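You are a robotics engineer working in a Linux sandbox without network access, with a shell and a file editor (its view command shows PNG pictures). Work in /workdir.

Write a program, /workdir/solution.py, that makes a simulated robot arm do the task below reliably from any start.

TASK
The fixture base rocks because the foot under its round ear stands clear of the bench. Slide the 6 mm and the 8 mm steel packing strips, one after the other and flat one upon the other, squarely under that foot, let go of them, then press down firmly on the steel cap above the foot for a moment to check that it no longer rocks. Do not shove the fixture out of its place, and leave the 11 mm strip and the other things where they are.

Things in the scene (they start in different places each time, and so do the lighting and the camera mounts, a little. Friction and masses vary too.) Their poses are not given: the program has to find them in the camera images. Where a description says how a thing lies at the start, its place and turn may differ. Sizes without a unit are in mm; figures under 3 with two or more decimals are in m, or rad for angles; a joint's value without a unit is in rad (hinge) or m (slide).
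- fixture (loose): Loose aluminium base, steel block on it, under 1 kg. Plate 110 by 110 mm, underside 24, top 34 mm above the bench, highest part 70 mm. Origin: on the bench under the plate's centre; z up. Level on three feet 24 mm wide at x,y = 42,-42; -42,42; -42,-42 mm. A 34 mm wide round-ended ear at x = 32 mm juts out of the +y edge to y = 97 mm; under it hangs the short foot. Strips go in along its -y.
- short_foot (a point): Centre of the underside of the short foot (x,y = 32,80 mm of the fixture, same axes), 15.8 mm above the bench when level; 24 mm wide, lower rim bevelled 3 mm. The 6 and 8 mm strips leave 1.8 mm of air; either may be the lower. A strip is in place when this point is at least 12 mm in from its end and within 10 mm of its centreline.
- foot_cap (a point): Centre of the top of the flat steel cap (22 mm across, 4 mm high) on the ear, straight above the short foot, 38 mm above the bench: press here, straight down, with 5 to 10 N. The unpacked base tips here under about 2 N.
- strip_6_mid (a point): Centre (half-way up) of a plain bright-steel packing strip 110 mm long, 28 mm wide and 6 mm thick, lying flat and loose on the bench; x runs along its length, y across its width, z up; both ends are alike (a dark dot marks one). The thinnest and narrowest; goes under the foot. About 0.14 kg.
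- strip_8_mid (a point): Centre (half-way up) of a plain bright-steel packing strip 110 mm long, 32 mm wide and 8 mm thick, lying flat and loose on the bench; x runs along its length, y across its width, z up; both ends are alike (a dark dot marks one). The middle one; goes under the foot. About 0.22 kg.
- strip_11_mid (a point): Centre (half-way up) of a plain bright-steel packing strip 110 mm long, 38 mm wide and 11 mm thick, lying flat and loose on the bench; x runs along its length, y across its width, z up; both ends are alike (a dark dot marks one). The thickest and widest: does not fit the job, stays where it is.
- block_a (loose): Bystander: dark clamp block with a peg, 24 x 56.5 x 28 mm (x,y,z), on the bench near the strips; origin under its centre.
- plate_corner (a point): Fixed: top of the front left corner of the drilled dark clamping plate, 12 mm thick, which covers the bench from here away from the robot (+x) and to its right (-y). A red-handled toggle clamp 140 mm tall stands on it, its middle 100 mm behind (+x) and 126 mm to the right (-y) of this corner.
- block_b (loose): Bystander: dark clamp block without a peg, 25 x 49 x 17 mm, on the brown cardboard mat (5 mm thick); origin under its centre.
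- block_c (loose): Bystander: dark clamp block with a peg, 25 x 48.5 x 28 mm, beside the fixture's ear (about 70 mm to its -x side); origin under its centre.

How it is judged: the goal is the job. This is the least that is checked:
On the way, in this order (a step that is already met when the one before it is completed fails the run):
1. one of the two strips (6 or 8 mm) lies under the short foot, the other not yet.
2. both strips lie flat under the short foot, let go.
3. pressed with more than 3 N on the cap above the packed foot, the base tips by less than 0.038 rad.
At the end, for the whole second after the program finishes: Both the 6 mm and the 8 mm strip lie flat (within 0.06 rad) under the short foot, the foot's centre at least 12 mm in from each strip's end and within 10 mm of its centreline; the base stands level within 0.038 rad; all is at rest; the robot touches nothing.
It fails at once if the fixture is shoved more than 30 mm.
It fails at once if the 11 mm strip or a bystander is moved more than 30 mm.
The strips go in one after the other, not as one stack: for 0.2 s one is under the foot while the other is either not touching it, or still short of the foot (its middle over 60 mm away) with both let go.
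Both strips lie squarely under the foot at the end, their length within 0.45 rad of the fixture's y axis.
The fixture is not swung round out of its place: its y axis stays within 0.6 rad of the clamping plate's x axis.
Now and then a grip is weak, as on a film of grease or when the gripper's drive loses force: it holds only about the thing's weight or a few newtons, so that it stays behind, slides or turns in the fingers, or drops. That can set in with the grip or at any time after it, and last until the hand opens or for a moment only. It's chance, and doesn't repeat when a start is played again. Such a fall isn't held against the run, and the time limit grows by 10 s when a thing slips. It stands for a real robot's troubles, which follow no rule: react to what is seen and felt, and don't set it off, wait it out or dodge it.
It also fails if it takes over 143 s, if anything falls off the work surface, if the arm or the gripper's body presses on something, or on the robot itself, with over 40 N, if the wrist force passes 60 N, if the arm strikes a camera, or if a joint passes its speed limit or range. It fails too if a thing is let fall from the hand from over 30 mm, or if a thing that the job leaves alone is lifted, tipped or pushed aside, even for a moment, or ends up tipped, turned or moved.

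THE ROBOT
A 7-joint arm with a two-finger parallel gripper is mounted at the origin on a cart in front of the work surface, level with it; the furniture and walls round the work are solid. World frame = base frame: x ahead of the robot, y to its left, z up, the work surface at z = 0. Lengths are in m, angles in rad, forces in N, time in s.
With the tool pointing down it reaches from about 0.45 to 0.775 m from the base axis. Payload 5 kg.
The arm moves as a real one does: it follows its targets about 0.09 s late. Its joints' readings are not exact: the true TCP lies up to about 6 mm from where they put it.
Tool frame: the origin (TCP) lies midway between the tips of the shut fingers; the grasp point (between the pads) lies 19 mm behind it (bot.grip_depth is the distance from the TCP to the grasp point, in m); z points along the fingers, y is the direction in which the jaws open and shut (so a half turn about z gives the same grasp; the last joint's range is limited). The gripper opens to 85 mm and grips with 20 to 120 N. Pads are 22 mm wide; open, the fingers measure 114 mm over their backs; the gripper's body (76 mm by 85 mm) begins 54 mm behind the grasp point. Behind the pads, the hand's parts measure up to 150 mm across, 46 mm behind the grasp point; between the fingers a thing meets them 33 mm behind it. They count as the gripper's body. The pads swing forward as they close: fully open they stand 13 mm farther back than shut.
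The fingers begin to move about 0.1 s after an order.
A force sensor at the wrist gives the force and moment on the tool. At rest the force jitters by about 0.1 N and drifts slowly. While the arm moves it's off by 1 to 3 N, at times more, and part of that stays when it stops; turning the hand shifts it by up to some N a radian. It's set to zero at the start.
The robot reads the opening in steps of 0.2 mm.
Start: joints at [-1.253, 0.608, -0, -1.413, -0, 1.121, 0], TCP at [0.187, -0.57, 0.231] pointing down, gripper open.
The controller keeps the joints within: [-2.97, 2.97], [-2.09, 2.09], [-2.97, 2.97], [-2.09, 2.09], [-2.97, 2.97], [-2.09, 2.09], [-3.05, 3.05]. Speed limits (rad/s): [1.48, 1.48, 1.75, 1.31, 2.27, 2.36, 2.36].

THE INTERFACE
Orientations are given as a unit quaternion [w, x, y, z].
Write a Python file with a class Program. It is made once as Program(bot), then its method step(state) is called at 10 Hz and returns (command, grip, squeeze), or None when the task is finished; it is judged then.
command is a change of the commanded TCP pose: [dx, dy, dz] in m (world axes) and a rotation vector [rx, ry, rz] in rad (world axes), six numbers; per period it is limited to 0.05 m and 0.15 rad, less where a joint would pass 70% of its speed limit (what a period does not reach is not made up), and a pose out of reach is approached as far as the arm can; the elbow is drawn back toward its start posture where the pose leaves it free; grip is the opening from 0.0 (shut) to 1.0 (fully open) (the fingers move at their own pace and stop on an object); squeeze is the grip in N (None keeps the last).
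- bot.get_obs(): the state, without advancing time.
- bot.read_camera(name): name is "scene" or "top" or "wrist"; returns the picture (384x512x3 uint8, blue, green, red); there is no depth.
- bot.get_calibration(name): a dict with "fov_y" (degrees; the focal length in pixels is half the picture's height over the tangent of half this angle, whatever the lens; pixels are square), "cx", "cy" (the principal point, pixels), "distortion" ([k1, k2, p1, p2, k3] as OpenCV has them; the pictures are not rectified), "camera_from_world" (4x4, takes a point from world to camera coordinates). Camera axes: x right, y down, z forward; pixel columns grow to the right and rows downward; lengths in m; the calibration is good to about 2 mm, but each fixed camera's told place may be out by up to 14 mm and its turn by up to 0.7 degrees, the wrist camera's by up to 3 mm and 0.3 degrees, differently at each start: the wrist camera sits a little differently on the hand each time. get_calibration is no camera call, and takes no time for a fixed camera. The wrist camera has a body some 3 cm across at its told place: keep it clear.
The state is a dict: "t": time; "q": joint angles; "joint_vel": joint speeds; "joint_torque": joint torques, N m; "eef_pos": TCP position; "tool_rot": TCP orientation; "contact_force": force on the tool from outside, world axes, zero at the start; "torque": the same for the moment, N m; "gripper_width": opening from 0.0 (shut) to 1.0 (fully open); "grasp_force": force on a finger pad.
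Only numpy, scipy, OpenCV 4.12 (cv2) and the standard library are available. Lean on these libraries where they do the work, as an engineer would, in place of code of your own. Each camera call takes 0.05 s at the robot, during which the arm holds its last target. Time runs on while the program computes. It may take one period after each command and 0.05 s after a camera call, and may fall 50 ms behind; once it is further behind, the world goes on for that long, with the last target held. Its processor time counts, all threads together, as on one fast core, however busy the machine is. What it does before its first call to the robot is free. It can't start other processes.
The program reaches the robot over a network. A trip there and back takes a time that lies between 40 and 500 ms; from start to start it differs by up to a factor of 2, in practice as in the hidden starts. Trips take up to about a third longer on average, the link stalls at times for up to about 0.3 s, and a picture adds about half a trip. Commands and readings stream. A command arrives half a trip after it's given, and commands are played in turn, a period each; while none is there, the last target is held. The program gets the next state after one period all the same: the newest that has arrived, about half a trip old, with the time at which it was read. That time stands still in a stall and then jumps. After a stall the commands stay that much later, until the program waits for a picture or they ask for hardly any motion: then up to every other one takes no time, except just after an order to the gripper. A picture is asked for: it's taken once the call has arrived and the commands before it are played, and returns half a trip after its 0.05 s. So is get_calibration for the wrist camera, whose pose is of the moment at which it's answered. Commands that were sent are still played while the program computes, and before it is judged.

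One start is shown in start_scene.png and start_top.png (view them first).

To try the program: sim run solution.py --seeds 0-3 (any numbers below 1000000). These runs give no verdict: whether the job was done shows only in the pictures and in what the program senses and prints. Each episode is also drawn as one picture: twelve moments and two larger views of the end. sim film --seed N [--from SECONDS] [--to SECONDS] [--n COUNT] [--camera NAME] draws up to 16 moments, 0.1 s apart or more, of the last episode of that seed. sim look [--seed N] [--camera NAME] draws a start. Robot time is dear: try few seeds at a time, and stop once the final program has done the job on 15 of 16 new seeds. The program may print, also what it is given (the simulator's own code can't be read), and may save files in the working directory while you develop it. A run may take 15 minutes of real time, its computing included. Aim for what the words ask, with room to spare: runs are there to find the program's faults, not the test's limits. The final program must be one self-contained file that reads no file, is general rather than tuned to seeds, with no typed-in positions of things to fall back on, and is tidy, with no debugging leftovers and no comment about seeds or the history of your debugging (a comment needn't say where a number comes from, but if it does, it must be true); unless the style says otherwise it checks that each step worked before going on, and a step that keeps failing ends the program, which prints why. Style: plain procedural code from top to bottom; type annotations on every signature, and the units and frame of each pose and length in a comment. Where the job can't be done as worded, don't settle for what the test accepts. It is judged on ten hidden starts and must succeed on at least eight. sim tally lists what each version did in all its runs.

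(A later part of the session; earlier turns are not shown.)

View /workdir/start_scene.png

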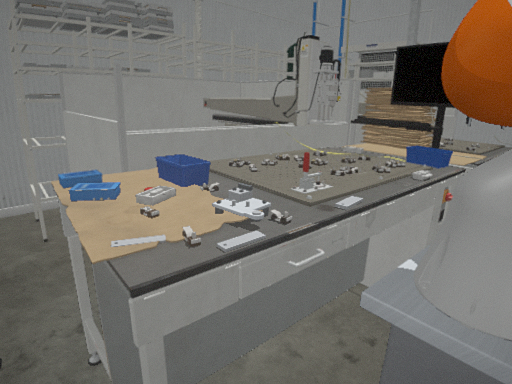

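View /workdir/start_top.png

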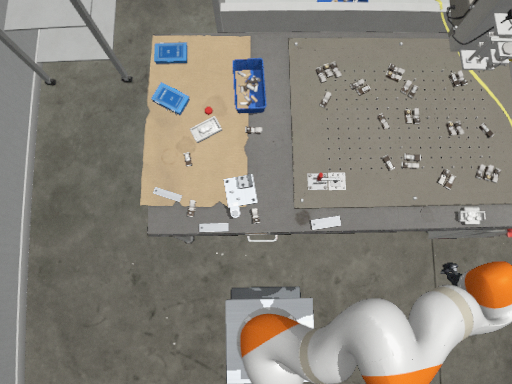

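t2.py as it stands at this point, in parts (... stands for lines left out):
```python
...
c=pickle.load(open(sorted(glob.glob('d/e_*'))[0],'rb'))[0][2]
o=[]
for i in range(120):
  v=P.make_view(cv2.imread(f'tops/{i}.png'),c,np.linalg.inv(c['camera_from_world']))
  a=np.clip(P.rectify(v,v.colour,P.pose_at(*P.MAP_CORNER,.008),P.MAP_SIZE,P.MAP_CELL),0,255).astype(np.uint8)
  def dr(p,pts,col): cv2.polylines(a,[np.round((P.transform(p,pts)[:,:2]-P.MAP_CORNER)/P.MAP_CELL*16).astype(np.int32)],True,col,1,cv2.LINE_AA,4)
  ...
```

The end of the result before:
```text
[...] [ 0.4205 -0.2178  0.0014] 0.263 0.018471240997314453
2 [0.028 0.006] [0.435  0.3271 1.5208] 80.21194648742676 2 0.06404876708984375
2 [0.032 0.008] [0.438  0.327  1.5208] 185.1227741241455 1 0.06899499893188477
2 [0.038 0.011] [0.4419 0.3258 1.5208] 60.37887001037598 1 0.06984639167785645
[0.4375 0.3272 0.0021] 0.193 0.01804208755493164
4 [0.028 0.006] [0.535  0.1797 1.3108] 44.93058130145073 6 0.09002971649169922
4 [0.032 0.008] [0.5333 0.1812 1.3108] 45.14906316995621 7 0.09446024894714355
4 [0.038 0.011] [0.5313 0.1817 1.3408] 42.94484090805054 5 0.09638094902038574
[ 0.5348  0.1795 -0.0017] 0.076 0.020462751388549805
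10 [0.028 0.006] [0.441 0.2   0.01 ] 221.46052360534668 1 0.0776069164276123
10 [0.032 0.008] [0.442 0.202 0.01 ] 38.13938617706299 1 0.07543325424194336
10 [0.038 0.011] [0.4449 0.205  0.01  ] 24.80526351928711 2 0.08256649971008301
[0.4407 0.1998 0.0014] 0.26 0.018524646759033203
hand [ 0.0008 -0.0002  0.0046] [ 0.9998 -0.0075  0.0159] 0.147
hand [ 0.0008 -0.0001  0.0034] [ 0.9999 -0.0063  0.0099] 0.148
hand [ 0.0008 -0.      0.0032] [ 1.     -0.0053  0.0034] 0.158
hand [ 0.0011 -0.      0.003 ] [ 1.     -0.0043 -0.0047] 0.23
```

```bash
cd /workdir; python3 - <<'E'
s=open('p1.py').read()
s=s.replace("RUBBER = (0.020, 0.0022)","RUBBER = (0.021, 0.002)")
s=s.replace("CLAMP_FROM_CORNER, CLAMPING_PLATE_TOP = np.array([0.100, -0.126]), 0.012  # toggle clamp's middle, world axes\n",
"""CLAMP_FROM_CORNER = np.array([0.100, -0.126])  # the toggle clamp's middle from the clamping plate's corner, world axes
CLAMP_TOP, CLAMPING_PLATE_TOP = 0.140, 0.012
""")
s=s.replace("PAD_HALF, PAD_LENGTH, FINGER_THICKNESS = 0.011, 0.037, 0.0145","PAD_HALF, PAD_LENGTH = 0.011, 0.037")
s=s.replace("MAX_REACH = 0.775  # m from the base axis\n","")
s=s.replace("# The top camera's map","""# The arm.
PERIOD = 0.1  # s
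WRIST_TO_TCP = 0.30  # m along the tool's z
MIN_WRIST_REACH, MAX_REACH = 0.416, 0.775  # m from the base axis
STIFFNESS = 43e3  # N per m of command pushed into a hard surface

# The way the job is done.
SQUEEZE = 60.0  # N
TIP_CLEARANCE = 0.001  # m from the fingertips to the underside of a gripped strip
ENTRY_GAP = 0.023  # m from the foot's centre to a strip's nose before it goes in
HAND_GAP = 0.031  # m from the foot's centre to the TCP once it is in
LOOK_HEIGHT = 0.080  # m, TCP above the bench for a wrist picture
ATTEMPTS = 5  # per strip

# The top camera's map""")
s=s.replace('''@dataclass
class Box:''','''class Setback(Exception):
    """An attempt on a strip went wrong and can be made again; the message says how."""


@dataclass
class Box:''')
a=s.index("@dataclass\nclass Strip"); b=s.index("@dataclass\nclass View")
s=s[:a]+'''@dataclass(eq=False)
class Strip:
    """What is known of one packing strip."""
    pose: Array  # strip frame in the world
    likeness: Array  # how well each of SIZES fits what was seen of it
    fragment: Optional[Array]  # world x, y (m) of the part that shows, if the mat hides much of it
    width: float = 0.0  # m
    thickness: float = 0.0  # m
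    guesses: Array = field(default_factory=lambda: np.zeros((0, 3)))  # equally likely world x, y (m), yaw (rad)
    home: Optional[Array] = None  # world pose of the free place from which it was first lifted


@dataclass
class Scene:
    """What is known of the bench."""
    fixture: Array  # fixture frame in the world
    strips: list[Strip]
    things: list[Box]  # all else that must not be touched
    metal: Array  # where the top camera saw bare metal, on its map
    map_origin: Array  # world x, y (m) of that map's pixel (0, 0)
    front: float  # world x (m) as near the robot as the bench is known to reach
    heights: list[Array] = field(default_factory=list)  # world points (m) of the bench, found by touch
    lower: Optional[Strip] = None  # the strip that is already under the foot


@dataclass
class Entry:
    """A way to slide a strip in: along a line through the foot's centre, then swung square about that centre."""
    cost: float
    approach: float  # rad from the fixture's -y axis at which it goes in
    skew: float  # rad from that axis at which it ends
    tilt: float  # rad that the hand leans toward the nose, to keep the wrist within reach


@dataclass
class Grasp:
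    """A way to take hold of a strip."""
    cost: float
    pose: Array  # strip frame in the world, its nose toward the wrist camera
    offset: float  # m from the strip's middle toward its tail
    opening: float  # m between the pads on the way down
    tilt: float  # rad, as in Entry
    doubtful: bool  # a finger might land on a hidden part of the strip


@dataclass
class Arm:
    """The robot, and what it was last told."""
    bot: Any
    state: dict[str, Any]
    target: Array  # commanded tool frame in the world
    opening: float = MAX_OPENING  # m, commanded
    squeeze: float = SQUEEZE  # N, commanded
    held_width: float = 0.0  # m, the opening read on the strip in the hand; 0 when the hand is empty
    lens: dict[str, Any] = field(default_factory=dict)  # the wrist camera's calibration
    mount: Array = field(default_factory=lambda: np.eye(4))  # wrist camera frame in the tool frame


'''+s[b:]
# layout
s=s.replace("def read_layout(view: View) -> tuple[Array, list[Strip], list[Box], Array]:\n    \"\"\"The fixture's world pose, the strips (thin, middle, thick), the other things, and the metal mask.\"\"\"",
 "def read_layout(view: View) -> Scene:\n    \"\"\"Find everything in the top picture; its world poses are out by up to a few cm, all alike.\"\"\"")
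s=s.replace('''    corner = box_round(max(clamps, key=np.sum), 0.0).pose[:2, 3] - CLAMP_FROM_CORNER
    plate = Box(pose_at(*(corner + [0.5, -0.5]))''','''    clamp = box_round(max(clamps, key=np.sum), CLAMP_TOP)
    plate = Box(pose_at(*(clamp.pose[:2, 3] - CLAMP_FROM_CORNER + [0.5, -0.5]))''')
s=s.replace('''        strips.append(Strip(pose, hidden, -1000 * width_error - hidden ** 2 * np.array([0.0, 2.0, 20.0])))
        taken = footprint([transform(pose, rectangle(0.061, 0.025))])
''','''        likeness = -1000 * width_error - hidden ** 2 * np.array([0.0, 2.0, 20.0])  # a thick strip shows more
        taken = footprint([transform(pose, rectangle(0.061, 0.025))])
        shows = MAP_CORNER + MAP_CELL * np.argwhere(taken & metal).mean(0)[::-1]
        strips.append(Strip(pose, likeness, shows if hidden > 0.25 else None))
''')
s=s.replace("    return fixture, strips, things + [plate], metal\n","""    front = min(transform(strip.pose, rectangle(STRIP_LENGTH / 2, strip.width / 2))[:, 0].min() for strip in strips)
    return Scene(fixture, strips, things + [plate, clamp], metal, MAP_CORNER.copy(), front)
""")
a=s.index("def search_strip("); b=s.index("def fit_strip(")
s=s[:a]+'''def search_strip(view: View, clear: Array, may_be_steel: Array, around: Array, size: Array,
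                 window: tuple[float, float, float], spread: tuple[float, float]) -> tuple[Array, float]:
    """The level poses of a strip near the world pose `around` that the picture's edges allow, and their score.

    `window` bounds the search (m along, m across, rad) and `spread` is the expected error (m, rad). An outline
    gains for each mm that runs along a steel edge and loses for each that runs over bare bench or steel; the mat,
    which may hide the strip, counts little. Poses are rows of world x, y (m) and yaw (rad), the best first.
    """
    cell, allowed = 0.001, 4.0
    length, width = round(STRIP_LENGTH / cell), round(size[0] / cell)
    reach_x, reach_y = round(window[0] / cell), round(window[1] / cell)
    patch = (length + 2 * reach_x + 7, width + 2 * reach_y + 7)
    shifts = np.stack(np.meshgrid(np.arange(-reach_x, reach_x + 1), np.arange(-reach_y, reach_y + 1), [0]), -1)
    shifts = shifts[:, :, 0] * cell
    layers = np.dstack([whiteness(view.colour), warmth(view.colour) < 0.11, clear, may_be_steel]).astype(np.float32)
    poses, scores = [], []
    for turn in 0.025 * np.arange(-round(window[2] / 0.025), round(window[2] / 0.025) + 1):
        frame = around @ pose_at(yaw=turn)
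        plane = frame @ pose_at(-(patch[0] // 2) * cell, -(patch[1] // 2) * cell, size[1])
        white, bare, seen, steel = cv2.split(rectify(view, layers, plane, patch, cell))
        seen = cv2.erode(seen, np.ones((3, 3))) > 0.99
        slopes = cv2.Sobel(white, -1, 1, 0) / 4, cv2.Sobel(white, -1, 0, 1) / 4
        total = -4 * np.log1p((shifts ** 2).sum(-1) / spread[0] ** 2 + (turn / spread[1]) ** 2)
        for axis, sign in product((0, 1), (1, -1)):  # the side whose inward direction is sign * axis
            inside, level = (np.roll(layer, -2 * sign, 1 - axis) for layer in (bare, white))
            rise = sign * slopes[axis] - 2 * np.abs(slopes[1 - axis])
            edge = np.clip(rise / np.maximum(0.35 * level, 15), 0, 1) * steel
            gain = (inside * (1.7 * edge - 0.7) - 0.01 * (1 - inside)) * seen
            sums = cv2.boxFilter(gain, -1, (length, 1) if axis else (1, width), normalize=False)
            x = patch[0] // 2 - (1 - axis) * sign * length // 2
            y = patch[1] // 2 - axis * sign * width // 2
            total += sums[y - reach_y:y + reach_y + 1, x - reach_x:x + reach_x + 1]
        good = total > total.max() - allowed
        poses.append(np.column_stack([transform(frame, shifts[good])[:, :2], np.full(good.sum(), yaw_of(around) + turn)]))
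        scores.append(total[good])
    score = np.concatenate(scores)
    ranked = np.argsort(-score)[:(score > score.max() - allowed).sum()]
    return np.vstack(poses)[ranked[::len(ranked) // 200 + 1]], float(score.max())


'''+s[b:]
s=s.replace("def fit_strip(view: View, clear: Array, pose: Array, size: tuple[float, float],","def fit_strip(view: View, clear: Array, pose: Array, size: Array,")
s+='''

# ---------------------------------------------------------------- planning

def flat(pose: Array) -> Array:
    """A world pose as a row of x, y (m) and yaw (rad)."""
    return np.array([pose[0, 3], pose[1, 3], yaw_of(pose)])


def wrap(angle: Any) -> Any:
    """An angle, or an array of them (rad), brought within a half turn of zero."""
    return (angle + np.pi) % (2 * np.pi) - np.pi


def grid(x_range: tuple[float, float], y_range: tuple[float, float]) -> Array:
    """Points (m), at most 8 mm apart, that fill a rectangle."""
    axes = [np.linspace(low, high, int((high - low) / 0.008) + 2) for low, high in (x_range, y_range)]
    return np.array(list(product(*axes)))


def strip_points(strip: Strip) -> Array:
    """Points (m, strip frame) that fill a strip's footprint."""
    return grid((-STRIP_LENGTH / 2, STRIP_LENGTH / 2), (-strip.width / 2, strip.width / 2))


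def finger_points(offset: float, opening: float, tilt: float, height: float) -> Array:
    """Points (m, strip frame) that fill the footprint of the fingers' lowest `height` m; they thicken upward."""
    finger = grid((-offset - PAD_HALF - 0.001, -offset + PAD_HALF + 0.001 + height * np.tan(tilt)),
                  (opening / 2, opening / 2 + 0.008 + 0.3 * min(height, PLATE_TOP)))
    return np.vstack([finger, finger * [1, -1]])


def gap_to(box: Box, points: Array, path: Array) -> float:
    """Least level distance (m, negative inside) to a box from a body's points (m) along a path of flat poses."""
    local = (path[:, 0] + 1j * path[:, 1])[:, None] + np.exp(1j * path[:, 2:]) * (points[:, 0] + 1j * points[:, 1])
    local = (local - complex(*box.pose[:2, 3])) * np.exp(-1j * yaw_of(box.pose))
    x, y = np.abs(local.real) - box.half[0], np.abs(local.imag) - box.half[1]
    return float((np.hypot(np.maximum(x, 0), np.maximum(y, 0)) + np.minimum(np.maximum(x, y), 0)).min())


def inside(box: Box, pose: Array) -> float:
    """How far (m) the origin of a world pose lies inside a box's footprint."""
    return -gap_to(box, np.zeros((1, 2)), flat(pose)[None])


def near(boxes: list[Box], pose: Array, distance: float) -> list[Box]:
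    """The boxes within a distance (m) of the origin of a world pose."""
    return [box for box in boxes if inside(box, pose) > -distance]


def strip_box(strip: Strip) -> Box:
    """A strip as something not to be touched."""
    return Box(strip.pose, (STRIP_LENGTH / 2, strip.width / 2), strip.thickness)


def fixture_boxes(fixture: Array) -> list[Box]:
    """The plate, its pegs and block, and the round-ended ear (as two boxes and a diamond)."""
    return [Box(fixture, (PLATE_HALF, PLATE_HALF), CAP_TOP),
            Box(fixture @ pose_at(-0.010, -0.006), (0.045, 0.049), FIXTURE_TOP),
            Box(fixture @ pose_at(FOOT[0], FOOT[1] - 0.010), (EAR_RADIUS, 0.017), CAP_TOP),
            Box(fixture @ pose_at(*FOOT), (0.007, EAR_RADIUS), CAP_TOP),
            Box(fixture @ pose_at(*FOOT, yaw=np.pi / 4), (EAR_RADIUS, 0.007), CAP_TOP),
            Box(fixture @ pose_at(*FOOT, yaw=-np.pi / 4), (EAR_RADIUS, 0.007), CAP_TOP)]


def loose_boxes(scene: Scene, *leave_out: Optional[Strip]) -> list[Box]:
    """Everything on the bench but the fixture and the given strips."""
    return scene.things + [strip_box(strip) for strip in scene.strips if strip not in leave_out]


def bench_height(scene: Scene, pose: Array) -> tuple[float, float]:
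    """World z (m) of the bench under a pose, and how far (m) that may be out.

    The arm's error in height changes slowly, and mostly with the distance from its base.
    """
    if not scene.heights:
        return scene.fixture[2, 3], 0.004
    points = np.array(scene.heights)
    doubts = (0.0004 + 0.010 * np.abs(np.hypot(*points[:, :2].T) - np.hypot(*pose[:2, 3]))
              + 0.002 * np.linalg.norm(points[:, :2] - pose[:2, 3], axis=1))
    return points[doubts.argmin(), 2], doubts.min()


def at_height(scene: Scene, pose: Array, height: float) -> Array:
    """The level world pose over the same spot and with the same heading, `height` m above the bench."""
    return pose_at(*pose[:2, 3], bench_height(scene, pose)[0] + height, yaw_of(pose))


def lane(fixture: Array, turn: float, depth: float) -> Array:
    """World pose of a strip turned `turn` rad from the fixture's -y, its nose `depth` m past the foot's centre."""
    return fixture @ pose_at(*FOOT, yaw=turn - np.pi / 2) @ pose_at(depth - STRIP_LENGTH / 2)


def place_in_lane(fixture: Array, pose: Array) -> tuple[float, float, float]:
    """For a strip at a world pose: its turn (rad) and depth (m) as in `lane`, and the foot's side offset (m)."""
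    foot = transform(np.linalg.inv(pose) @ fixture, np.array([*FOOT, 0.0]))
    return wrap(yaw_of(pose) - yaw_of(fixture) + np.pi / 2), STRIP_LENGTH / 2 - foot[0], foot[1]


def full_depth(offset: float) -> float:
    """How far (m) past the foot's centre the nose of a strip gets that is held `offset` m behind its middle."""
    return STRIP_LENGTH / 2 + offset - HAND_GAP


def within_reach(path: Array, offset: float, tilt: float) -> bool:
    """Whether the wrist stays far enough from the base while it holds a strip along a path of flat poses."""
    ahead = WRIST_TO_TCP * np.sin(tilt) - offset
    return bool(np.hypot(path[:, 0] + ahead * np.cos(path[:, 2]),
                         path[:, 1] + ahead * np.sin(path[:, 2])).min() > MIN_WRIST_REACH)


def crowding(gap: float) -> float:
    """Cost of passing something at this distance (m)."""
    return np.inf if gap < 0.002 else (max(0.010 - gap, 0.0) / 0.004) ** 2


def plan_entry(scene: Scene, strip: Strip, offset: float, tilts: Array) -> Optional[Entry]:
    """The straightest free way in for a strip held `offset` m behind its middle, with one of the tilts (rad)."""
    foot = flat(lane(scene.fixture, 0.0, STRIP_LENGTH / 2))
    loose = near(loose_boxes(scene, strip, scene.lower), pose_at(*foot[:2]), 0.16)
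    skews = [place_in_lane(scene.fixture, scene.lower.pose)[0]] if scene.lower else [0.0, 0.1, -0.1, 0.2, -0.2, 0.3, -0.3]
    body, best = strip_points(strip), None
    options = product(skews, 0.1 * np.arange(-13, 14))
    for effort, skew, approach in sorted((8 * abs(s) + abs(a), s, s + a) for s, a in options):
        if best and effort >= best.cost:
            break
        turns = np.concatenate([np.full(5, approach), np.linspace(approach, skew, 8)]) + foot[2]
        ahead = np.concatenate([np.linspace(-ENTRY_GAP, full_depth(offset), 5), np.full(8, full_depth(offset))])
        ahead -= STRIP_LENGTH / 2
        path = np.column_stack([foot[0] + ahead * np.cos(turns), foot[1] + ahead * np.sin(turns), turns])
        tilt = next((tilt for tilt in tilts if within_reach(path, offset, tilt)), None)
        if tilt is None:
            continue
        cost = effort + 4 * tilt + 60 * max(scene.front - path[:, 0].min(), 0.0)  # off the bench, a slip loses it
        cost += crowding(min((gap_to(box, body, path) for box in loose), default=1.0))
        if cost < (best.cost if best else np.inf):
            cost += crowding(min(gap_to(box, finger_points(offset, strip.width + 0.008, tilt, box.top), path)
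                                 for box in loose + fixture_boxes(scene.fixture)[:1]))
        if cost < (best.cost if best else np.inf):
            best = Entry(cost, approach, skew, tilt)
    return best


def rests_on_lower(scene: Scene, strip: Strip) -> bool:
    """Whether a strip lies flat on the one that is already under the foot."""
    return scene.lower not in (None, strip) and inside(strip_box(scene.lower), strip.pose) > 0.001


def plan_grasp(scene: Scene, strip: Strip, heading: Optional[float]) -> Optional[Grasp]:
    """The best grasp that closes on the strip wherever it may lie, clears all else and lets it be slid in.

    `heading` (rad, world) is where the hand points now, if turning it round should be avoided.
    """
    guesses = strip.guesses if len(strip.guesses) else flat(strip.pose)[None]
    on_top = rests_on_lower(scene, strip)
    boxes = loose_boxes(scene, strip, scene.lower if on_top else None) + fixture_boxes(scene.fixture)
    boxes, best = near(boxes, strip.pose, 0.12), None
    for offset in (0.0, 0.008, 0.016, 0.024, 0.032, 0.040):
        if best and 80 * offset >= best.cost:
            break
        entry = plan_entry(scene, strip, offset, np.arange(0.0, 0.26, 0.025))
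        for half_turn in (0.0, np.pi):
            pose = strip.pose @ pose_at(yaw=half_turn)
            tilt = entry.tilt if entry else 0.0
            if not within_reach(flat(pose)[None], offset, tilt) or abs(wrap(yaw_of(pose) - np.arctan2(pose[1, 3], pose[0, 3]))) > 2.7:
                continue
            turning = abs(wrap(yaw_of(pose) - yaw_of(lane(scene.fixture, entry.approach if entry else 0.0, 0.0))))
            turning += abs(wrap(yaw_of(pose) - heading)) if heading is not None else 0.0
            away = transform(pose, np.array([-offset, 0.0, 0.0]))[:2] - guesses[:, :2]
            along = np.abs(away[:, 0] * np.cos(guesses[:, 2]) + away[:, 1] * np.sin(guesses[:, 2]))
            across = np.abs(away[:, 1] * np.cos(guesses[:, 2]) - away[:, 0] * np.sin(guesses[:, 2]))
            skew = np.minimum(np.abs(wrap(2 * (guesses[:, 2] - yaw_of(pose)))) / 2, 1.4)
            extent = (across + strip.width / 2) / np.cos(skew) + PAD_HALF * np.tan(skew)  # m from the jaws' middle
            doubtful = extent.max() > strip.width / 2 + 0.005
            for opening in (strip.width + 0.009, strip.width + 0.016, 0.060, 0.072, MAX_OPENING):
                room = opening / 2 - extent - (0.008 if doubtful else 0.0)
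                missed = np.mean(np.maximum(np.clip(1 - room / 0.006, 0, 2) ** 2 / 4, (along > 0.048) | (skew > 0.7)))
                gap = min((gap_to(box, finger_points(offset, opening, tilt, box.top), flat(pose)[None])
                           for box in boxes), default=1.0)
                cost = ((entry.cost if entry else 30.0) + 80 * offset + 0.3 * turning + 20 * missed
                        + 5 * opening + crowding(gap))
                if cost < (best.cost if best else np.inf):
                    best = Grasp(cost, pose, offset, opening, tilt, bool(doubtful))
    return best


def safe_height(boxes: list[Box], body: Array, path: Array) -> float:
    """Height (m above the bench) at which the fingertips, and a body (points in m) with them, pass over the boxes."""
    height = 0.0
    for box in boxes:
        distance = gap_to(box, np.zeros((1, 2)), path)
        if distance < 0.13 and gap_to(box, body, path) < 0.005:
            height = max(height, box.top + 0.012)
        elif distance < 0.13:  # the knuckles and the camera reach farther out, but higher up
            height = max(height, box.top - (0.040 if distance < 0.085 else 0.090))
    return height


def straight_path(start: Array, goal: Array) -> Array:
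    """Flat poses evenly spread between two world poses."""
    change = flat(goal) - flat(start)
    return flat(start) + np.outer(np.linspace(0, 1, 40), [change[0], change[1], wrap(change[2])])


def way_out(scene: Scene, strip: Strip) -> Array:
    """World pose, a short level slide away, from which a held strip can be lifted clear of the fixture."""
    body = strip_points(strip)
    boxes = near(loose_boxes(scene, strip, scene.lower), strip.pose, 0.18)
    for distance, direction in product(np.arange(0.0, 0.1, 0.006), np.pi + np.array([0, 1, -1, 2, -2]) * np.pi / 4):
        pose = strip.pose @ pose_at(distance * np.cos(direction), distance * np.sin(direction))
        if min(gap_to(box, body, flat(pose)[None]) for box in fixture_boxes(scene.fixture)) > 0.0055:
            path = straight_path(strip.pose, pose)
            if distance == 0 or all(gap_to(box, body, path) > 0.003 for box in boxes):
                return pose
    raise Failure("there is no room to draw the strip away from the fixture")


# ---------------------------------------------------------------- moving

def tool_pose(state: dict[str, Any]) -> Array:
    """The tool frame in the world, as read."""
    pose = pose_at(*state["eef_pos"])
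    pose[:3, :3] = Rotation.from_quat(state["tool_rot"], scalar_first=True).as_matrix()
    return pose


def read_opening(arm: Arm) -> float:
    """The gap (m) between the pads, as read."""
    return arm.state["gripper_width"] * MAX_OPENING


def difference(start: Array, goal: Array) -> Array:
    """The shift (m) and rotation vector (rad), in world axes, from one world pose to another."""
    turn = Rotation.from_matrix(goal[:3, :3] @ start[:3, :3].T).as_rotvec()
    return np.concatenate([goal[:3, 3] - start[:3, 3], turn])


def raised(pose: Array, height: float) -> Array:
    """A world pose moved up by so many m."""
    return pose_at(z=height) @ pose


def send(arm: Arm, change: Array) -> Steps:
    """Command one period's change of the tool's pose (m, rad; world axes), and notice if the strip is lost."""
    arm.target = arm.target.copy()
    arm.target[:3, 3] += change[:3]
    arm.target[:3, :3] = Rotation.from_rotvec(change[3:]).as_matrix() @ arm.target[:3, :3]
    yield change.tolist(), arm.opening / MAX_OPENING, arm.squeeze
    if read_opening(arm) < arm.held_width - 0.004:
        arm.held_width = 0.0
        raise Setback("the strip dropped from the fingers")


def hold(arm: Arm, periods: int = 1) -> Steps:
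    """Keep still."""
    for _ in range(periods):
        yield from send(arm, np.zeros(6))


def glide(arm: Arm, goal: Array, speed: float = 0.22) -> Steps:
    """Send a smooth, straight move of the tool to a world pose, at a mean speed in m/s."""
    change = difference(arm.target, goal)
    distance, angle = np.linalg.norm(change[:3]), np.linalg.norm(change[3:])
    periods = int(np.ceil(max(distance / speed, angle / 0.9, np.sqrt(4 * distance), np.sqrt(angle)) / PERIOD - 1e-3))
    for share in np.diff(0.5 - 0.5 * np.cos(np.linspace(0, np.pi, periods + 1))):
        yield from send(arm, change * share)


def move(arm: Arm, goal: Array, speed: float = 0.22) -> Steps:
    """Move the tool to a world pose and wait until it is read there, making up for any motion that was cut."""
    for _ in range(3):
        yield from glide(arm, goal, speed)
        sent_at = arm.state["t"]
        while True:
            yield from hold(arm)
            error = np.abs(difference(tool_pose(arm.state), goal))
            still = np.abs(arm.state["joint_vel"]).max() < 0.012
            if still and error[:2].max() < 0.0005 and error[2] < 0.0001 and error[3:].max() < 0.002:
                return
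            if arm.state["t"] > sent_at + (1.0 if still else 3.0):
                break
        arm.target = tool_pose(arm.state)
    if error[:3].max() > 0.002:
        raise Failure("the arm cannot reach the pose it needs")


def travel(arm: Arm, scene: Scene, goal: Array) -> Steps:
    """Take the empty hand to a world pose, over whatever lies between."""
    boxes = loose_boxes(scene) + fixture_boxes(scene.fixture)
    height = safe_height(boxes, grid((-0.02, 0.02), (-0.06, 0.06)), straight_path(arm.target, goal))
    height += bench_height(scene, goal)[0]
    if arm.target[2, 3] < height - 0.003:
        yield from glide(arm, raised(arm.target, height - arm.target[2, 3]))
    if goal[2, 3] < height - 0.003:
        yield from glide(arm, raised(goal, height - goal[2, 3]))
    yield from move(arm, goal)


def force_at_rest(arm: Arm) -> Generator[Order, None, Array]:
    """The wrist force (N, world axes) over a few periods of keeping still."""
    readings = [arm.state["contact_force"]]
    for _ in range(2):
        yield from hold(arm)
        readings.append(arm.state["contact_force"])
    return np.mean(readings, 0)


def feel_down(arm: Arm, lowest: float, rest: float, lead: float = 0.0005,
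              force: float = 1.5) -> Generator[Order, None, Optional[float]]:
    """Lower the TCP until the upward force is `force` N above `rest`; the world z (m) there, or None at `lowest`.

    The arm is stiff and its readings are late, so the command is never more than `lead` m below the last height
    that was read free of contact. That bounds the force at about lead * STIFFNESS, however slow the link is.
    """
    deadline = arm.state["t"] + 3.0 + (arm.target[2, 3] - lowest) / lead
    while arm.state["contact_force"][2] - rest < force:
        height = arm.state["eef_pos"][2]
        if height < lowest + 0.0001 or arm.state["t"] > deadline:
            return None
        drop = np.clip(max(height - lead, lowest) - arm.target[2, 3], -0.4 * lead, 0.0)
        yield from send(arm, np.array([0, 0, drop, 0, 0, 0]))
    return arm.state["eef_pos"][2]


def set_opening(arm: Arm, opening: float) -> Steps:
    """Open or shut the empty fingers to a gap (m), and wait for them."""
    arm.held_width, arm.opening = 0.0, opening
    for _ in range(25):
        yield from hold(arm)
        if abs(read_opening(arm) - opening) < 0.002:
            return
    raise Failure("the fingers do not reach the opening asked of them")


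def close_fingers(arm: Arm, width: float) -> Generator[Order, None, float]:
    """Close gently on something about `width` m wide; returns the gap (m) at which the fingers stop."""
    arm.squeeze = SQUEEZE
    while arm.opening > 0:
        arm.opening = arm.opening - 0.007 if arm.opening > width - 0.004 else 0.0
        yield from hold(arm)
    start = arm.state["t"]
    while arm.state["grasp_force"] < 0.8 * SQUEEZE and arm.state["t"] < start + 1.3:
        yield from hold(arm)
    yield from hold(arm, 2)
    return read_opening(arm)


# ---------------------------------------------------------------- looking

def wrist_view(arm: Arm) -> View:
    """A wrist picture; the arm must be at rest."""
    return make_view(arm.bot.read_camera("wrist"), arm.lens, tool_pose(arm.state) @ arm.mount)


def calibrate_wrist(arm: Arm) -> None:
    """Learn where the wrist camera sits on the hand, correcting its told place by how it sees the open fingers."""
    arm.lens = arm.bot.get_calibration("wrist")
    tool = tool_pose(arm.state)
    arm.mount = np.linalg.inv(np.asarray(arm.lens["camera_from_world"]) @ tool)
    error, agreeing = mount_error(wrist_view(arm), tool, read_opening(arm))
    if agreeing > 0.08 and np.abs(error).max() < 0.0045:
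        arm.mount[:3, 3] -= error


def view_pose(scene: Scene, spot: Array, ahead: float, height: float) -> Array:
    """World tool pose, `height` m above the bench, with the camera `ahead` m along the x axis of a world pose."""
    for tilt in np.arange(0.0, 0.3, 0.05):
        back = 0.077 * np.cos(tilt) + 0.142 * np.sin(tilt)  # m from the camera to the TCP, level
        if within_reach(flat(spot)[None], back - ahead, tilt):
            break
    else:
        return view_pose(scene, spot @ pose_at(yaw=0.0) + np.outer([0.01, 0, 0, 0], [0, 0, 0, 1]), ahead, height)
    return at_height(scene, spot @ pose_at(ahead - back), height) @ pose_at(pitch=tilt, roll=np.pi)


def look_at_fixture(arm: Arm, scene: Scene, reaches: tuple[int, ...]) -> Generator[Order, None, View]:
    """Measure the fixture from above its ear, searching so many pixels round where it is thought to be."""
    yield from travel(arm, scene, view_pose(scene, lane(scene.fixture, 0.0, STRIP_LENGTH / 2), 0.045, 0.110))
    view = wrist_view(arm)
    fixture, agreeing = fit_fixture(view, scene.fixture, reaches)
    if agreeing < 0.15:
        raise Failure("the fixture's outline cannot be made out in the wrist picture")
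    scene.fixture = fixture
    return view


def survey(arm: Arm) -> Generator[Order, None, Scene]:
    """Read the layout from the top camera, then shift it onto the fixture as the wrist camera finds it."""
    calibration = arm.bot.get_calibration("top")
    camera = np.linalg.inv(np.asarray(calibration["camera_from_world"]))
    scene = read_layout(make_view(arm.bot.read_camera("top"), calibration, camera))
    rough = scene.fixture
    yield from look_at_fixture(arm, scene, (55, 30, 12, 5, 2))
    shift = scene.fixture[:2, 3] - rough[:2, 3]
    for item in [*scene.things, *scene.strips]:
        item.pose[:2, 3] += shift
    for strip in scene.strips:
        if strip.fragment is not None:
            strip.fragment += shift
    scene.map_origin += shift
    scene.front += shift[0]
    return scene


def blocked_by(arm: Arm, scene: Scene, view: View, strip: Strip) -> Array:
    """The layer that marks where a view shows neither the hand nor the fixture, nor a wider strip under this one."""
    solids = hand_solids(tool_pose(arm.state), read_opening(arm)) + fixture_solids(scene.fixture)
    if scene.lower not in (None, strip) and scene.lower.width > strip.width:
        solids.append(transform(scene.lower.pose, rectangle(0.057, scene.lower.width / 2 + 0.001, scene.lower.thickness)))
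    return open_view(view, solids)


def adopt(scene: Scene, strip: Strip, guesses: Array) -> None:
    """Take the mean of the guesses (world x, y in m, yaw in rad) as the pose of a strip at rest."""
    x, y, yaw = guesses.mean(0)
    strip.pose, strip.guesses = pose_at(x, y, yaw=yaw), guesses
    strip.pose = at_height(scene, strip.pose, scene.lower.thickness if rests_on_lower(scene, strip) else 0.0)


def first_look(arm: Arm, scene: Scene, strip: Strip, heading: float) -> Steps:
    """Measure an untouched strip's pose and width from close above, the hand heading about so (rad, world)."""
    around, window, spread = strip.pose, (0.014, 0.014, 0.15), (0.02, 0.3)
    if strip.fragment is not None:  # it may lie in any way that covers the fragment, probably much as the others do
        yaw = np.mean([yaw_of(other.pose) % np.pi for other in scene.strips if other.fragment is None] + [np.pi / 2])
        around, window, spread = pose_at(*strip.fragment, yaw=yaw), (0.060, 0.024, 0.85), (0.1, 0.4)
    around = at_height(scene, around @ pose_at(yaw=np.pi * (np.cos(yaw_of(around) - heading) < 0)), 0.0)
    arm.opening = MAX_OPENING
    yield from travel(arm, scene, view_pose(scene, around, 0.035, LOOK_HEIGHT))
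    view = wrist_view(arm)

    # Steel in the arm's shadow is as grey as the lit bench, so only edges near the top camera's metal count.
    to_pixels = view.intrinsics @ (np.linalg.inv(view.pose) @ pose_at(*scene.map_origin, around[2, 3] + MIDDLE[1]))[:3, [0, 1, 3]]
    may_be_steel = cv2.warpPerspective(grow(scene.metal, 5).astype(np.float32), to_pixels * [MAP_CELL, MAP_CELL, 1],
                                       view.colour.shape[1::-1])
    clear = blocked_by(arm, scene, view, strip)
    results = [search_strip(view, clear, may_be_steel, around, size, window, spread) for size in SIZES]
    strip.likeness = strip.likeness + 0.5 * np.array([score for _, score in results])
    name_strips(scene.strips)
    guesses, score = results[int(np.argmax(SIZES[:, 0] == strip.width))]
    if score < -5:
        raise Failure("a strip seen from the top camera cannot be made out in the wrist picture")
    adopt(scene, strip, guesses)
    if strip.fragment is None:  # the top camera's error differs a little from place to place
        for box in near(scene.things, strip.pose, 0.06):
            if box.top == BLOCK_TOP and inside(box, strip.pose) > inside(box, scene.fixture):
                box.pose[:2, 3] += strip.pose[:2, 3] - around[:2, 3]


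def find_again(arm: Arm, scene: Scene, strip: Strip) -> Steps:
    """Find a strip that was dropped or put down near where it left the hand."""
    yield from set_opening(arm, strip.width + 0.008)
    yield from glide(arm, raised(arm.target, max(bench_height(scene, arm.target)[0] + LOOK_HEIGHT - arm.target[2, 3], 0)))
    arm.opening = MAX_OPENING
    adopt(scene, strip, flat(strip.pose)[None])
    yield from travel(arm, scene, view_pose(scene, strip.pose, 0.035, 0.110))
    view = wrist_view(arm)
    clear = blocked_by(arm, scene, view, strip)
    guesses, score = search_strip(view, clear, np.ones_like(clear), strip.pose, np.array([strip.width, strip.thickness]),
                                  (0.055, 0.055, 0.8), (0.012, 0.2))
    if score < -15:
        raise Failure("the strip that slipped cannot be found again")
    adopt(scene, strip, guesses)


def look_in_hand(arm: Arm, scene: Scene, strip: Strip, in_hand: Array, window: float) -> tuple[float, bool]:
    """How far (m) the held strip sits toward its nose from `in_hand` (tool frame), and whether it is still level."""
    view, size = wrist_view(arm), np.array([strip.width, strip.thickness])
    expected = tool_pose(arm.state) @ in_hand
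    clear = blocked_by(arm, scene, view, strip)
    guesses, score = search_strip(view, clear, np.ones_like(clear), expected, size, (window, 0.002, 0.025), (0.02, 0.1))
    found = pose_at(*guesses[0, :2], expected[2, 3], guesses[0, 2])
    pose, agreeing = fit_strip(view, clear, found, size, np.array([0.002, 0.002, 0.002, 0.02, 0.05]), (4, 2))
    ends = transform(pose, np.array([[0.055, 0, 0], [-0.055, 0, 0]]))[:, 2] - expected[2, 3]
    along = (np.linalg.inv(expected) @ found)[0, 3]
    return along, bool(score > 30 and np.abs(ends + 0.002).max() < 0.006)


def is_in_place(scene: Scene, strip: Strip) -> bool:
    """Whether a strip lies well and squarely under the foot."""
    turn, depth, side = place_in_lane(scene.fixture, strip.pose)
    return abs(turn) < 0.36 and 0.017 < depth < STRIP_LENGTH - 0.017 and abs(side) < 0.005


def check_placing(arm: Arm, scene: Scene, strip: Strip) -> Generator[Order, None, bool]:
    """Look at the fixture and the strip just let go; where the mat hides the strip, it is taken to have stayed."""
    view = yield from look_at_fixture(arm, scene, (25, 10, 4, 2))
    clear = blocked_by(arm, scene, view, strip)
    guesses, _ = search_strip(view, clear, np.ones_like(clear), strip.pose, np.array([strip.width, strip.thickness]),
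                              (0.055, 0.030, 0.6), (0.003, 0.04))
    adopt(scene, strip, guesses)
    return is_in_place(scene, strip)


# ---------------------------------------------------------------- the job

def hand_for(pose: Array, offset: float, tilt: float, opening: float, clearance: float) -> Array:
    """World tool pose `offset` m behind a strip's middle, the lowest fingertip corner `clearance` m above its base."""
    height = clearance + PAD_HALF * np.sin(tilt) - fingers_back(opening) * np.cos(tilt)
    return pose @ pose_at(-offset, 0.0, height, pitch=tilt, roll=np.pi)


def grip_strip(arm: Arm, scene: Scene, strip: Strip, grasp: Grasp) -> Steps:
    """Lower the open fingers round a strip, find the bench by touch, and close them just above it."""
    on_top = rests_on_lower(scene, strip)
    bench, doubt = bench_height(scene, grasp.pose)
    pose = pose_at(*grasp.pose[:2, 3], bench + (scene.lower.thickness if on_top else 0.0), yaw_of(grasp.pose))
    touching = hand_for(pose, grasp.offset, grasp.tilt, grasp.opening, 0.0)
    arm.opening = grasp.opening
    yield from travel(arm, scene, raised(touching, 0.055))
    yield from move(arm, raised(touching, doubt + (strip.thickness if grasp.doubtful else 0.0005)), 0.10)
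    if not on_top:
        rest = yield from force_at_rest(arm)
        height = yield from feel_down(arm, touching[2, 3] - doubt - 0.003, rest[2])
        if height is None:
            raise Failure("the bench is not where it was seen")
        if height - touching[2, 3] > doubt + 0.001:
            yield from glide(arm, raised(arm.target, 0.015))
            raise Setback("a finger came down on something")
        pose[2, 3] += height - touching[2, 3]
        scene.heights.append(np.array([*touching[:2, 3], pose[2, 3]]))
    strip.pose = pose
    yield from move(arm, hand_for(pose, grasp.offset, grasp.tilt, strip.width, TIP_CLEARANCE))
    width = yield from close_fingers(arm, strip.width)
    kind = int(np.abs(SIZES[:, 0] - 0.002 - width).argmin())
    if abs(SIZES[kind, 0] - 0.002 - width) > 0.0025 or arm.state["grasp_force"] < 0.5 * SQUEEZE:
        raise Setback(f"the fingers closed to {1000 * width:.0f} mm with {arm.state['grasp_force']:.0f} N")
    strip.likeness[kind] += 1000.0
    name_strips(scene.strips)
    if strip.width == THICK[0]:
        raise Setback("that was the 11 mm strip")
    arm.held_width = width


def let_go(arm: Arm, strip: Strip) -> Steps:
    """Open the fingers just clear of the strip and draw them straight up."""
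    yield from set_opening(arm, strip.width + 0.008)
    yield from glide(arm, raised(arm.target, 0.045))


def carry(arm: Arm, scene: Scene, strip: Strip, in_hand: Array, goal: Array, extra: float) -> Steps:
    """Carry the held strip level to above a world pose, as low as what lies between allows plus `extra` m."""
    to_tool = np.linalg.inv(in_hand)
    strip.pose = arm.target @ in_hand
    start = way_out(scene, strip)
    yield from glide(arm, start @ to_tool, 0.06)
    body = np.vstack([strip_points(strip), finger_points(-to_tool[0, 3], strip.width, 0.0, BLOCK_TOP)])
    boxes = loose_boxes(scene, strip) + fixture_boxes(scene.fixture)
    height = max(safe_height(boxes, body, straight_path(start, goal)), 0.014) + extra
    yield from glide(arm, at_height(scene, start, height) @ to_tool, 0.12)
    yield from glide(arm, at_height(scene, goal, height) @ to_tool, 0.16)


def put_down(arm: Arm, scene: Scene, in_hand: Array, place: Array) -> Steps:
    """Lower a strip that may hang askew, with a grip light enough to give, to just above the bench at a world pose."""
    arm.squeeze = 20.0
    yield from move(arm, at_height(scene, place, 0.004) @ np.linalg.inv(in_hand), 0.04)


def slide(arm: Arm, goal: Array, speed: float, rest: Array) -> Steps:
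    """Move the tool to a world pose, stopping if the wrist feels the strip push on something."""
    for order in glide(arm, goal, speed):
        yield order
        if np.linalg.norm(arm.state["contact_force"] - rest) > 4.0:
            yield from glide(arm, arm.target @ pose_at(-0.012), 0.05)
            raise Setback("the strip caught on something")


def set_strip_on(arm: Arm, scene: Scene, in_hand: Array, place: Array, level: float) -> Generator[Order, None, float]:
    """Lower the held strip at a world pose onto a surface `level` m high; returns its world z (m) at the touch."""
    expected = at_height(scene, place, level) @ np.linalg.inv(in_hand)
    doubt = bench_height(scene, expected)[1] + 0.0012
    yield from move(arm, raised(expected, doubt), 0.05)
    rest = yield from force_at_rest(arm)
    height = yield from feel_down(arm, expected[2, 3] - doubt - 0.001, rest[2], 0.0004)
    if height is None:
        raise Setback("the strip met nothing where it should rest")
    yield from glide(arm, raised(expected, height - expected[2, 3] + 0.0002))
    return at_height(scene, place, level)[2, 3] + height - expected[2, 3]


def slide_in(arm: Arm, scene: Scene, strip: Strip, in_hand: Array, entry: Entry, height: float) -> Steps:
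    """Slide the held strip under the foot with its underside at a world z (m), then swing it square."""
    to_tool = np.linalg.inv(in_hand)
    depth = full_depth(-to_tool[0, 3])

    def tool_at(turn: float, nose: float) -> Array:
        """World tool pose for the strip at this turn (rad) and depth (m) in the lane."""
        pose = lane(scene.fixture, turn, nose)
        return raised(pose, height - pose[2, 3]) @ to_tool

    reached = place_in_lane(scene.fixture, arm.target @ in_hand)[1]
    yield from move(arm, tool_at(entry.approach, max(reached, -0.016)), 0.03)
    rest = yield from force_at_rest(arm)
    if scene.lower and reached < -0.002:  # slowly past the foot's rim, where the upper strip has least room
        yield from slide(arm, tool_at(entry.approach, -0.002), 0.012, rest)
    yield from slide(arm, tool_at(entry.approach, depth), 0.03, rest)
    pieces = int(np.ceil(abs(entry.skew - entry.approach) / 0.35))
    for turn in np.linspace(entry.approach, entry.skew, pieces + 1)[1:]:
        yield from slide(arm, tool_at(turn, depth), 0.03, rest)
    yield from move(arm, tool_at(entry.skew, depth))


def insert_strip(arm: Arm, scene: Scene, strip: Strip, in_hand: Array, tilt: float) -> Steps:
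    """Take a strip just gripped (`in_hand` is its pose in the tool frame) under the foot and set it down there."""
    on_top, lying = rests_on_lower(scene, strip), strip.pose
    show = 0.0007 if on_top else 0.0128 - strip.thickness  # m of lift: out of the mat, yet below the foot
    yield from move(arm, raised(arm.target, show), 0.03)
    along, level = look_in_hand(arm, scene, strip, in_hand, 0.050)
    if level:
        in_hand[:] = in_hand @ pose_at(along)
        lying = lying @ pose_at(along)
    offset = -np.linalg.inv(in_hand)[0, 3]
    entry = plan_entry(scene, strip, offset, np.array([tilt])) if level and -0.004 < offset < 0.035 else None
    leans = not on_top and scene.lower and gap_to(strip_box(scene.lower), strip_points(strip), flat(lying)[None]) < 0
    if strip.home is None:
        strip.home = lying
    if leans or not (entry or on_top):
        if leans:
            yield from carry(arm, scene, strip, in_hand, strip.home, 0.010)
        yield from put_down(arm, scene, in_hand, strip.home if leans else lying)
        raise Setback("the strip does not sit in the fingers as it must")
    if entry is None:
        raise Setback("the strip does not sit in the fingers as it must")

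    turn, depth, side = place_in_lane(scene.fixture, lying)
    if (on_top or not scene.lower) and abs(turn - entry.skew) < 0.5 and abs(side) < 0.012 and depth > -0.04:
        entry.approach, height = turn, lying[2, 3] + show  # it is already at the foot, and at the right height
    else:
        start = lane(scene.fixture, entry.approach, -ENTRY_GAP)
        yield from carry(arm, scene, strip, in_hand, start, 0.0)
        yield from move(arm, arm.target)
        along, level = look_in_hand(arm, scene, strip, in_hand, 0.030)
        if not level or abs(along) > 0.003:
            yield from carry(arm, scene, strip, in_hand, strip.home, 0.015)
            yield from put_down(arm, scene, in_hand, strip.home)
            raise Setback("the strip shifted in the fingers")
        if scene.lower:
            height = (yield from set_strip_on(arm, scene, in_hand, start, scene.lower.thickness)) + 0.0007
        else:
            height = bench_height(scene, start)[0] + show
        yield from glide(arm, pose_at(*start[:2, 3], height, yaw_of(start)) @ np.linalg.inv(in_hand), 0.06)
    yield from slide_in(arm, scene, strip, in_hand, entry, height)

    if scene.lower:
        yield from glide(arm, raised(arm.target, -0.0003))
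    else:  # on the bench the mat may hide it, so this is the last chance to see that it came along
        along, level = look_in_hand(arm, scene, strip, in_hand, 0.010)
        if not level:
            raise Setback("the strip slid down in the fingers")
        bench = yield from set_strip_on(arm, scene, in_hand, arm.target @ in_hand, 0.0)
        scene.heights.append(np.array([*arm.target[:2, 3], bench]))


def choose_strip(scene: Scene) -> tuple[Strip, Grasp]:
    """The strip to take next: a hidden one, or one in the other's way, else the thin one."""
    options = []
    for strip in scene.strips:
        if strip.width != THICK[0] and strip is not scene.lower:
            grasp = plan_grasp(scene, strip, None)
            if grasp:
                bonus = 3.0 * (strip.width == THIN[0]) + 6.0 * (strip.fragment is not None)
                options.append((grasp.cost - bonus, strip, grasp))
    if not options:
        raise Failure("there is no room for the fingers beside the strip")
    return min(options, key=lambda option: option[0])[1:]


def pack_one_strip(arm: Arm, scene: Scene) -> Generator[Order, None, Strip]:
    """Put the next strip under the foot, trying again after a setback; returns that strip."""
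    strip, trouble = None, ""
    for _ in range(ATTEMPTS):
        while strip is None or strip.width == THICK[0]:
            strip, grasp = choose_strip(scene)
            if not len(strip.guesses):
                yield from first_look(arm, scene, strip, yaw_of(grasp.pose))
        grasp = plan_grasp(scene, strip, yaw_of(arm.target))
        if grasp is None:
            raise Failure("there is no room for the fingers beside the strip")
        if not any(plan_entry(scene, strip, offset, np.array([0.0, 0.12, 0.25])) for offset in (grasp.offset, 0.0, 0.032)):
            raise Failure("other things leave no way to slide the strip under the foot")
        in_hand = None
        try:
            yield from grip_strip(arm, scene, strip, grasp)
            in_hand = np.linalg.inv(arm.target) @ strip.pose
            yield from insert_strip(arm, scene, strip, in_hand, grasp.tilt)
            strip.pose = arm.target @ in_hand
        except Setback as setback:
            trouble = str(setback)
            print(f"{arm.state['t']:.0f} s: {trouble}")
            if in_hand is not None:
                strip.pose = (arm.target if arm.held_width else tool_pose(arm.state)) @ in_hand
            yield from find_again(arm, scene, strip)
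            continue
        yield from let_go(arm, strip)
        arm.opening = MAX_OPENING
        if (yield from check_placing(arm, scene, strip)):
            return strip
        trouble = "the strip does not lie well under the foot"
        print(f"{arm.state['t']:.0f} s: {trouble}")
    raise Failure(f"no success in {ATTEMPTS} attempts; in the last, {trouble}")


def press_cap(arm: Arm, scene: Scene) -> Steps:
    """Press straight down on the cap with about 7.5 N for a second, and check how far it gives."""
    cap = at_height(scene, lane(scene.fixture, 0.0, STRIP_LENGTH / 2), CAP_TOP) @ pose_at(roll=np.pi)
    doubt = bench_height(scene, cap)[1]
    yield from set_opening(arm, 0.0)
    yield from travel(arm, scene, raised(cap, 0.020))
    yield from move(arm, raised(cap, doubt + 0.0007), 0.05)
    rest = (yield from force_at_rest(arm))[2]
    top = yield from feel_down(arm, cap[2, 3] - doubt, rest, 0.0004, 0.9)
    top = cap[2, 3] if top is None else top

    # The base tips under about 2 N until the foot meets the strips; only then does the force climb.
    air = FOOT_GAP - THIN[1] - MIDDLE[1]
    yield from feel_down(arm, top - air + 0.0006, rest, 0.0003, 4.0)
    bottom = yield from feel_down(arm, top - air - 0.001, rest, 0.00013, 4.0)
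    if bottom is None:
        raise Failure("the base still rocks: the foot meets no packing")
    for _ in range(6):
        yield from hold(arm, 7)
        force = (yield from force_at_rest(arm))[2] - rest
        if 6.0 < force < 9.0:
            break
        yield from send(arm, np.array([0, 0, np.clip((force - 7.5) / STIFFNESS, -0.0001, 0.0001), 0, 0, 0]))
    else:
        raise Failure("the force on the cap does not settle between 6 and 9 N")
    yield from hold(arm, 5)
    print(f"pressed with {force:.1f} N; the cap gave {1000 * (top - bottom):.1f} mm and then stood firm")
    yield from glide(arm, raised(arm.target, 0.004), 0.006)


def run(arm: Arm) -> Steps:
    """The whole job."""
    try:
        calibrate_wrist(arm)
        scene = yield from survey(arm)
        scene.lower = yield from pack_one_strip(arm, scene)
        upper = yield from pack_one_strip(arm, scene)
        yield from press_cap(arm, scene)
        yield from glide(arm, raised(arm.target, 0.020))
        arm.opening = MAX_OPENING
        if not (yield from check_placing(arm, scene, upper)):
            raise Failure("the strips moved under the press")
        print("done: both strips lie under the foot")
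    except Failure as failure:
        print(f"stopped: {failure}")
        arm.held_width = 0.0
        if arm.target[2, 3] < LOOK_HEIGHT and read_opening(arm) > THICK[0]:
            yield from glide(arm, raised(arm.target, 0.03))


class Program:
    """Hands the job's orders to the robot, one a period."""

    def __init__(self, bot: Any) -> None:
        state = bot.get_obs()
        self.arm = Arm(bot, state, tool_pose(state))
        self.orders = run(self.arm)

    def step(self, state: dict[str, Any]) -> Optional[Order]:
        self.arm.state = state
        return next(self.orders, None)
'''
open('solution.py','w').write(s)
E
cat > dbg_tail.py <<'E'


# ======================= debug wrapper (not part of the solution)
import pickle as _pk, time as _tm, os as _os, inspect as _ins
np.set_printoptions(precision=4, suppress=True, linewidth=200)
_D = {'views': [], 'trace': [], 'calls': []}
_A = []
def _t(): return _A[0].state['t'] if _A else 0
def _fmt(r):
    if isinstance(r, Grasp): return f'Grasp c={r.cost:.1f} {flat(r.pose)} off={r.offset} op={r.opening:.3f} tilt={r.tilt:.2f} doubt={r.doubtful}'
    if isinstance(r, np.ndarray) and r.shape == (4, 4): return f'{r[:3,3]} yaw {yaw_of(r):.3f} pitch {-r[2,0]:.3f}'
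    if isinstance(r, np.ndarray) and r.ndim == 2: return f'n={len(r)} {r[0]} sd {r.std(0)}'
    if isinstance(r, tuple): return ' | '.join(_fmt(x) for x in r)
    if isinstance(r, (View, Scene, Strip)): return ''
    if isinstance(r, float): return f'{r:.5f}'
    return str(r)
def _wrap(name, show=True):
    f = globals()[name]
    if _ins.isgeneratorfunction(f):
        def g(*a, **k):
            t0 = _t(); r = yield from f(*a, **k)
            if show: print(f'[{t0:.1f}-{_t():.1f}] {name} {_fmt(r)}')
            return r
    else:
        def g(*a, **k):
            r = f(*a, **k)
            if name in ('search_strip', 'fit_strip', 'fit_fixture'): _D['calls'].append((len(_D['views']) - 1, name, [vars(x)['pose'] if isinstance(x, View) else (x.astype(np.uint8) if isinstance(x, np.ndarray) and x.size > 9999 else x) for x in a], r))
            if show: print(f'[{_t():.1f}] {name} {_fmt(r)}')
            return r
    globals()[name] = g
for _n in 'mount_error fit_fixture search_strip plan_grasp look_in_hand feel_down close_fingers set_strip_on check_placing carry press_cap'.split(): _wrap(_n)
_wrap('fit_strip', False)
_si = slide_in
def slide_in(arm, scene, strip, in_hand, entry, height):
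    n = len(_D['trace']); print('  ', entry, 'h', height)
    yield from _si(arm, scene, strip, in_hand, entry, height)
    F = np.array([s['contact_force'] for s, _ in _D['trace'][n:]]); print(f'[{_t():.1f}] slid; force range', np.ptp(F[8:], axis=0))
_ip = is_in_place
def is_in_place(scene, strip):
    print('   lane', np.array(place_in_lane(scene.fixture, strip.pose)), 'w', strip.width, 'heights', [h.round(4).tolist() for h in scene.heights]); return _ip(scene, strip)
_mv = make_view
def make_view(image, calibration, pose):
    _D['views'].append((image, calibration, pose, _A[0].state)); return _mv(image, calibration, pose)
_P = Program
class Program(_P):
    def __init__(s, bot):
        super().__init__(bot); _A.clear(); _A.append(s.arm); s.n = 0
        for v in _D.values(): v.clear()
        s.name = f'd/r_{int(_tm.time()*10)}_{_os.getpid()}.pkl'; print(s.name)
    def step(s, st):
        try: r = super().step(st)
        except BaseException: _pk.dump(_D, open(s.name, 'wb')); raise
        _D['trace'].append((st, s.arm.target[:3, 3].copy()))
        if r is None or len(_D['views']) > s.n: s.n = len(_D['views']); _pk.dump(_D, open(s.name, 'wb'))
        return r
E
cat > go.sh <<'E'
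cat solution.py dbg_tail.py > dbg.py; sim run dbg.py --seeds $1
E
cat > viz.py <<'E'
import sys,pickle
from solution import *
D=pickle.load(open(sys.argv[1],'rb')); o=[]
for i,(im,c,p,st) in enumerate(D['views']):
    if i<2: continue
    v=make_view(im,c,p); a=np.clip(v.colour,0,255).astype(np.uint8)
    def dr(pts,col): cv2.polylines(a,[np.round(project(v,pts)*16).astype(np.int32)],True,col,1,cv2.LINE_AA,4)
    ss=[x for x in D['calls'] if x[0]==i and x[1]=='search_strip']
    if ss:
        _,_,args,(g,sc)=max(ss,key=lambda x:x[3][1])
        for q in g[::max(1,len(g)//6)][::-1]: dr(transform(pose_at(q[0],q[1],args[3][2,3],q[2]),rectangle(.055,args[4][0]/2,args[4][1])),(0,0,255))
        cv2.putText(a,'%.0f n=%d'%(sc,len(g)),(5,40),0,.6,(0,0,255),2)
    for j,n,args,r in D['calls']:
        if j==i and n=='fit_fixture': dr(transform(r[0],ear_outline()),(0,200,0)); dr(transform(r[0],rectangle(.055,.055,.034)),(0,200,0))
    cv2.putText(a,'%.1f'%st['t'],(5,20),0,.6,(255,0,0),2); o.append(a)
while len(o)%4: o.append(o[0]*0)
cv2.imwrite('m.png',np.vstack([np.hstack(o[i:i+4]) for i in range(0,len(o),4)]))
E
cat > t5.py <<'E'
import time,pickle,glob
from solution import *
np.set_printoptions(precision=3,suppress=True)
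c=pickle.load(open(sorted(glob.glob('d/e_*'))[0],'rb'))[0][2]
for i in range(120):
  try:
    sc=read_layout(make_view(cv2.imread(f'tops/{i}.png'),c,np.linalg.inv(c['camera_from_world'])))
    sh=np.array([.48,-.10])-(sc.things[-2].pose[:2,3]-[.5,-.5])
    for it in sc.things+sc.strips: it.pose[:2,3]+=sh
    sc.fixture[:2,3]+=sh; sc.front+=sh[0]
    print(i,flat(lane(sc.fixture,0,.055)),end=' ')
    for k in range(2):
      t=time.process_time(); s,g=choose_strip(sc); t=time.process_time()-t
      e=plan_entry(sc,s,g.offset,np.array([g.tilt]))
      print('| %d c%.1f off%.0f op%.0f tilt%.2f'%(s.thickness*1e3,g.cost,g.offset*1e3,g.opening*1e3,g.tilt),e and 'a%.1f s%.1f'%(e.approach,e.skew),'t%.2f'%t,end=' ')
      s.pose=lane(sc.fixture,e.skew if e else 0,full_depth(g.offset)); sc.lower=s
    print()
  except Failure as e: print(i,e)
E
python3 t5.py
```

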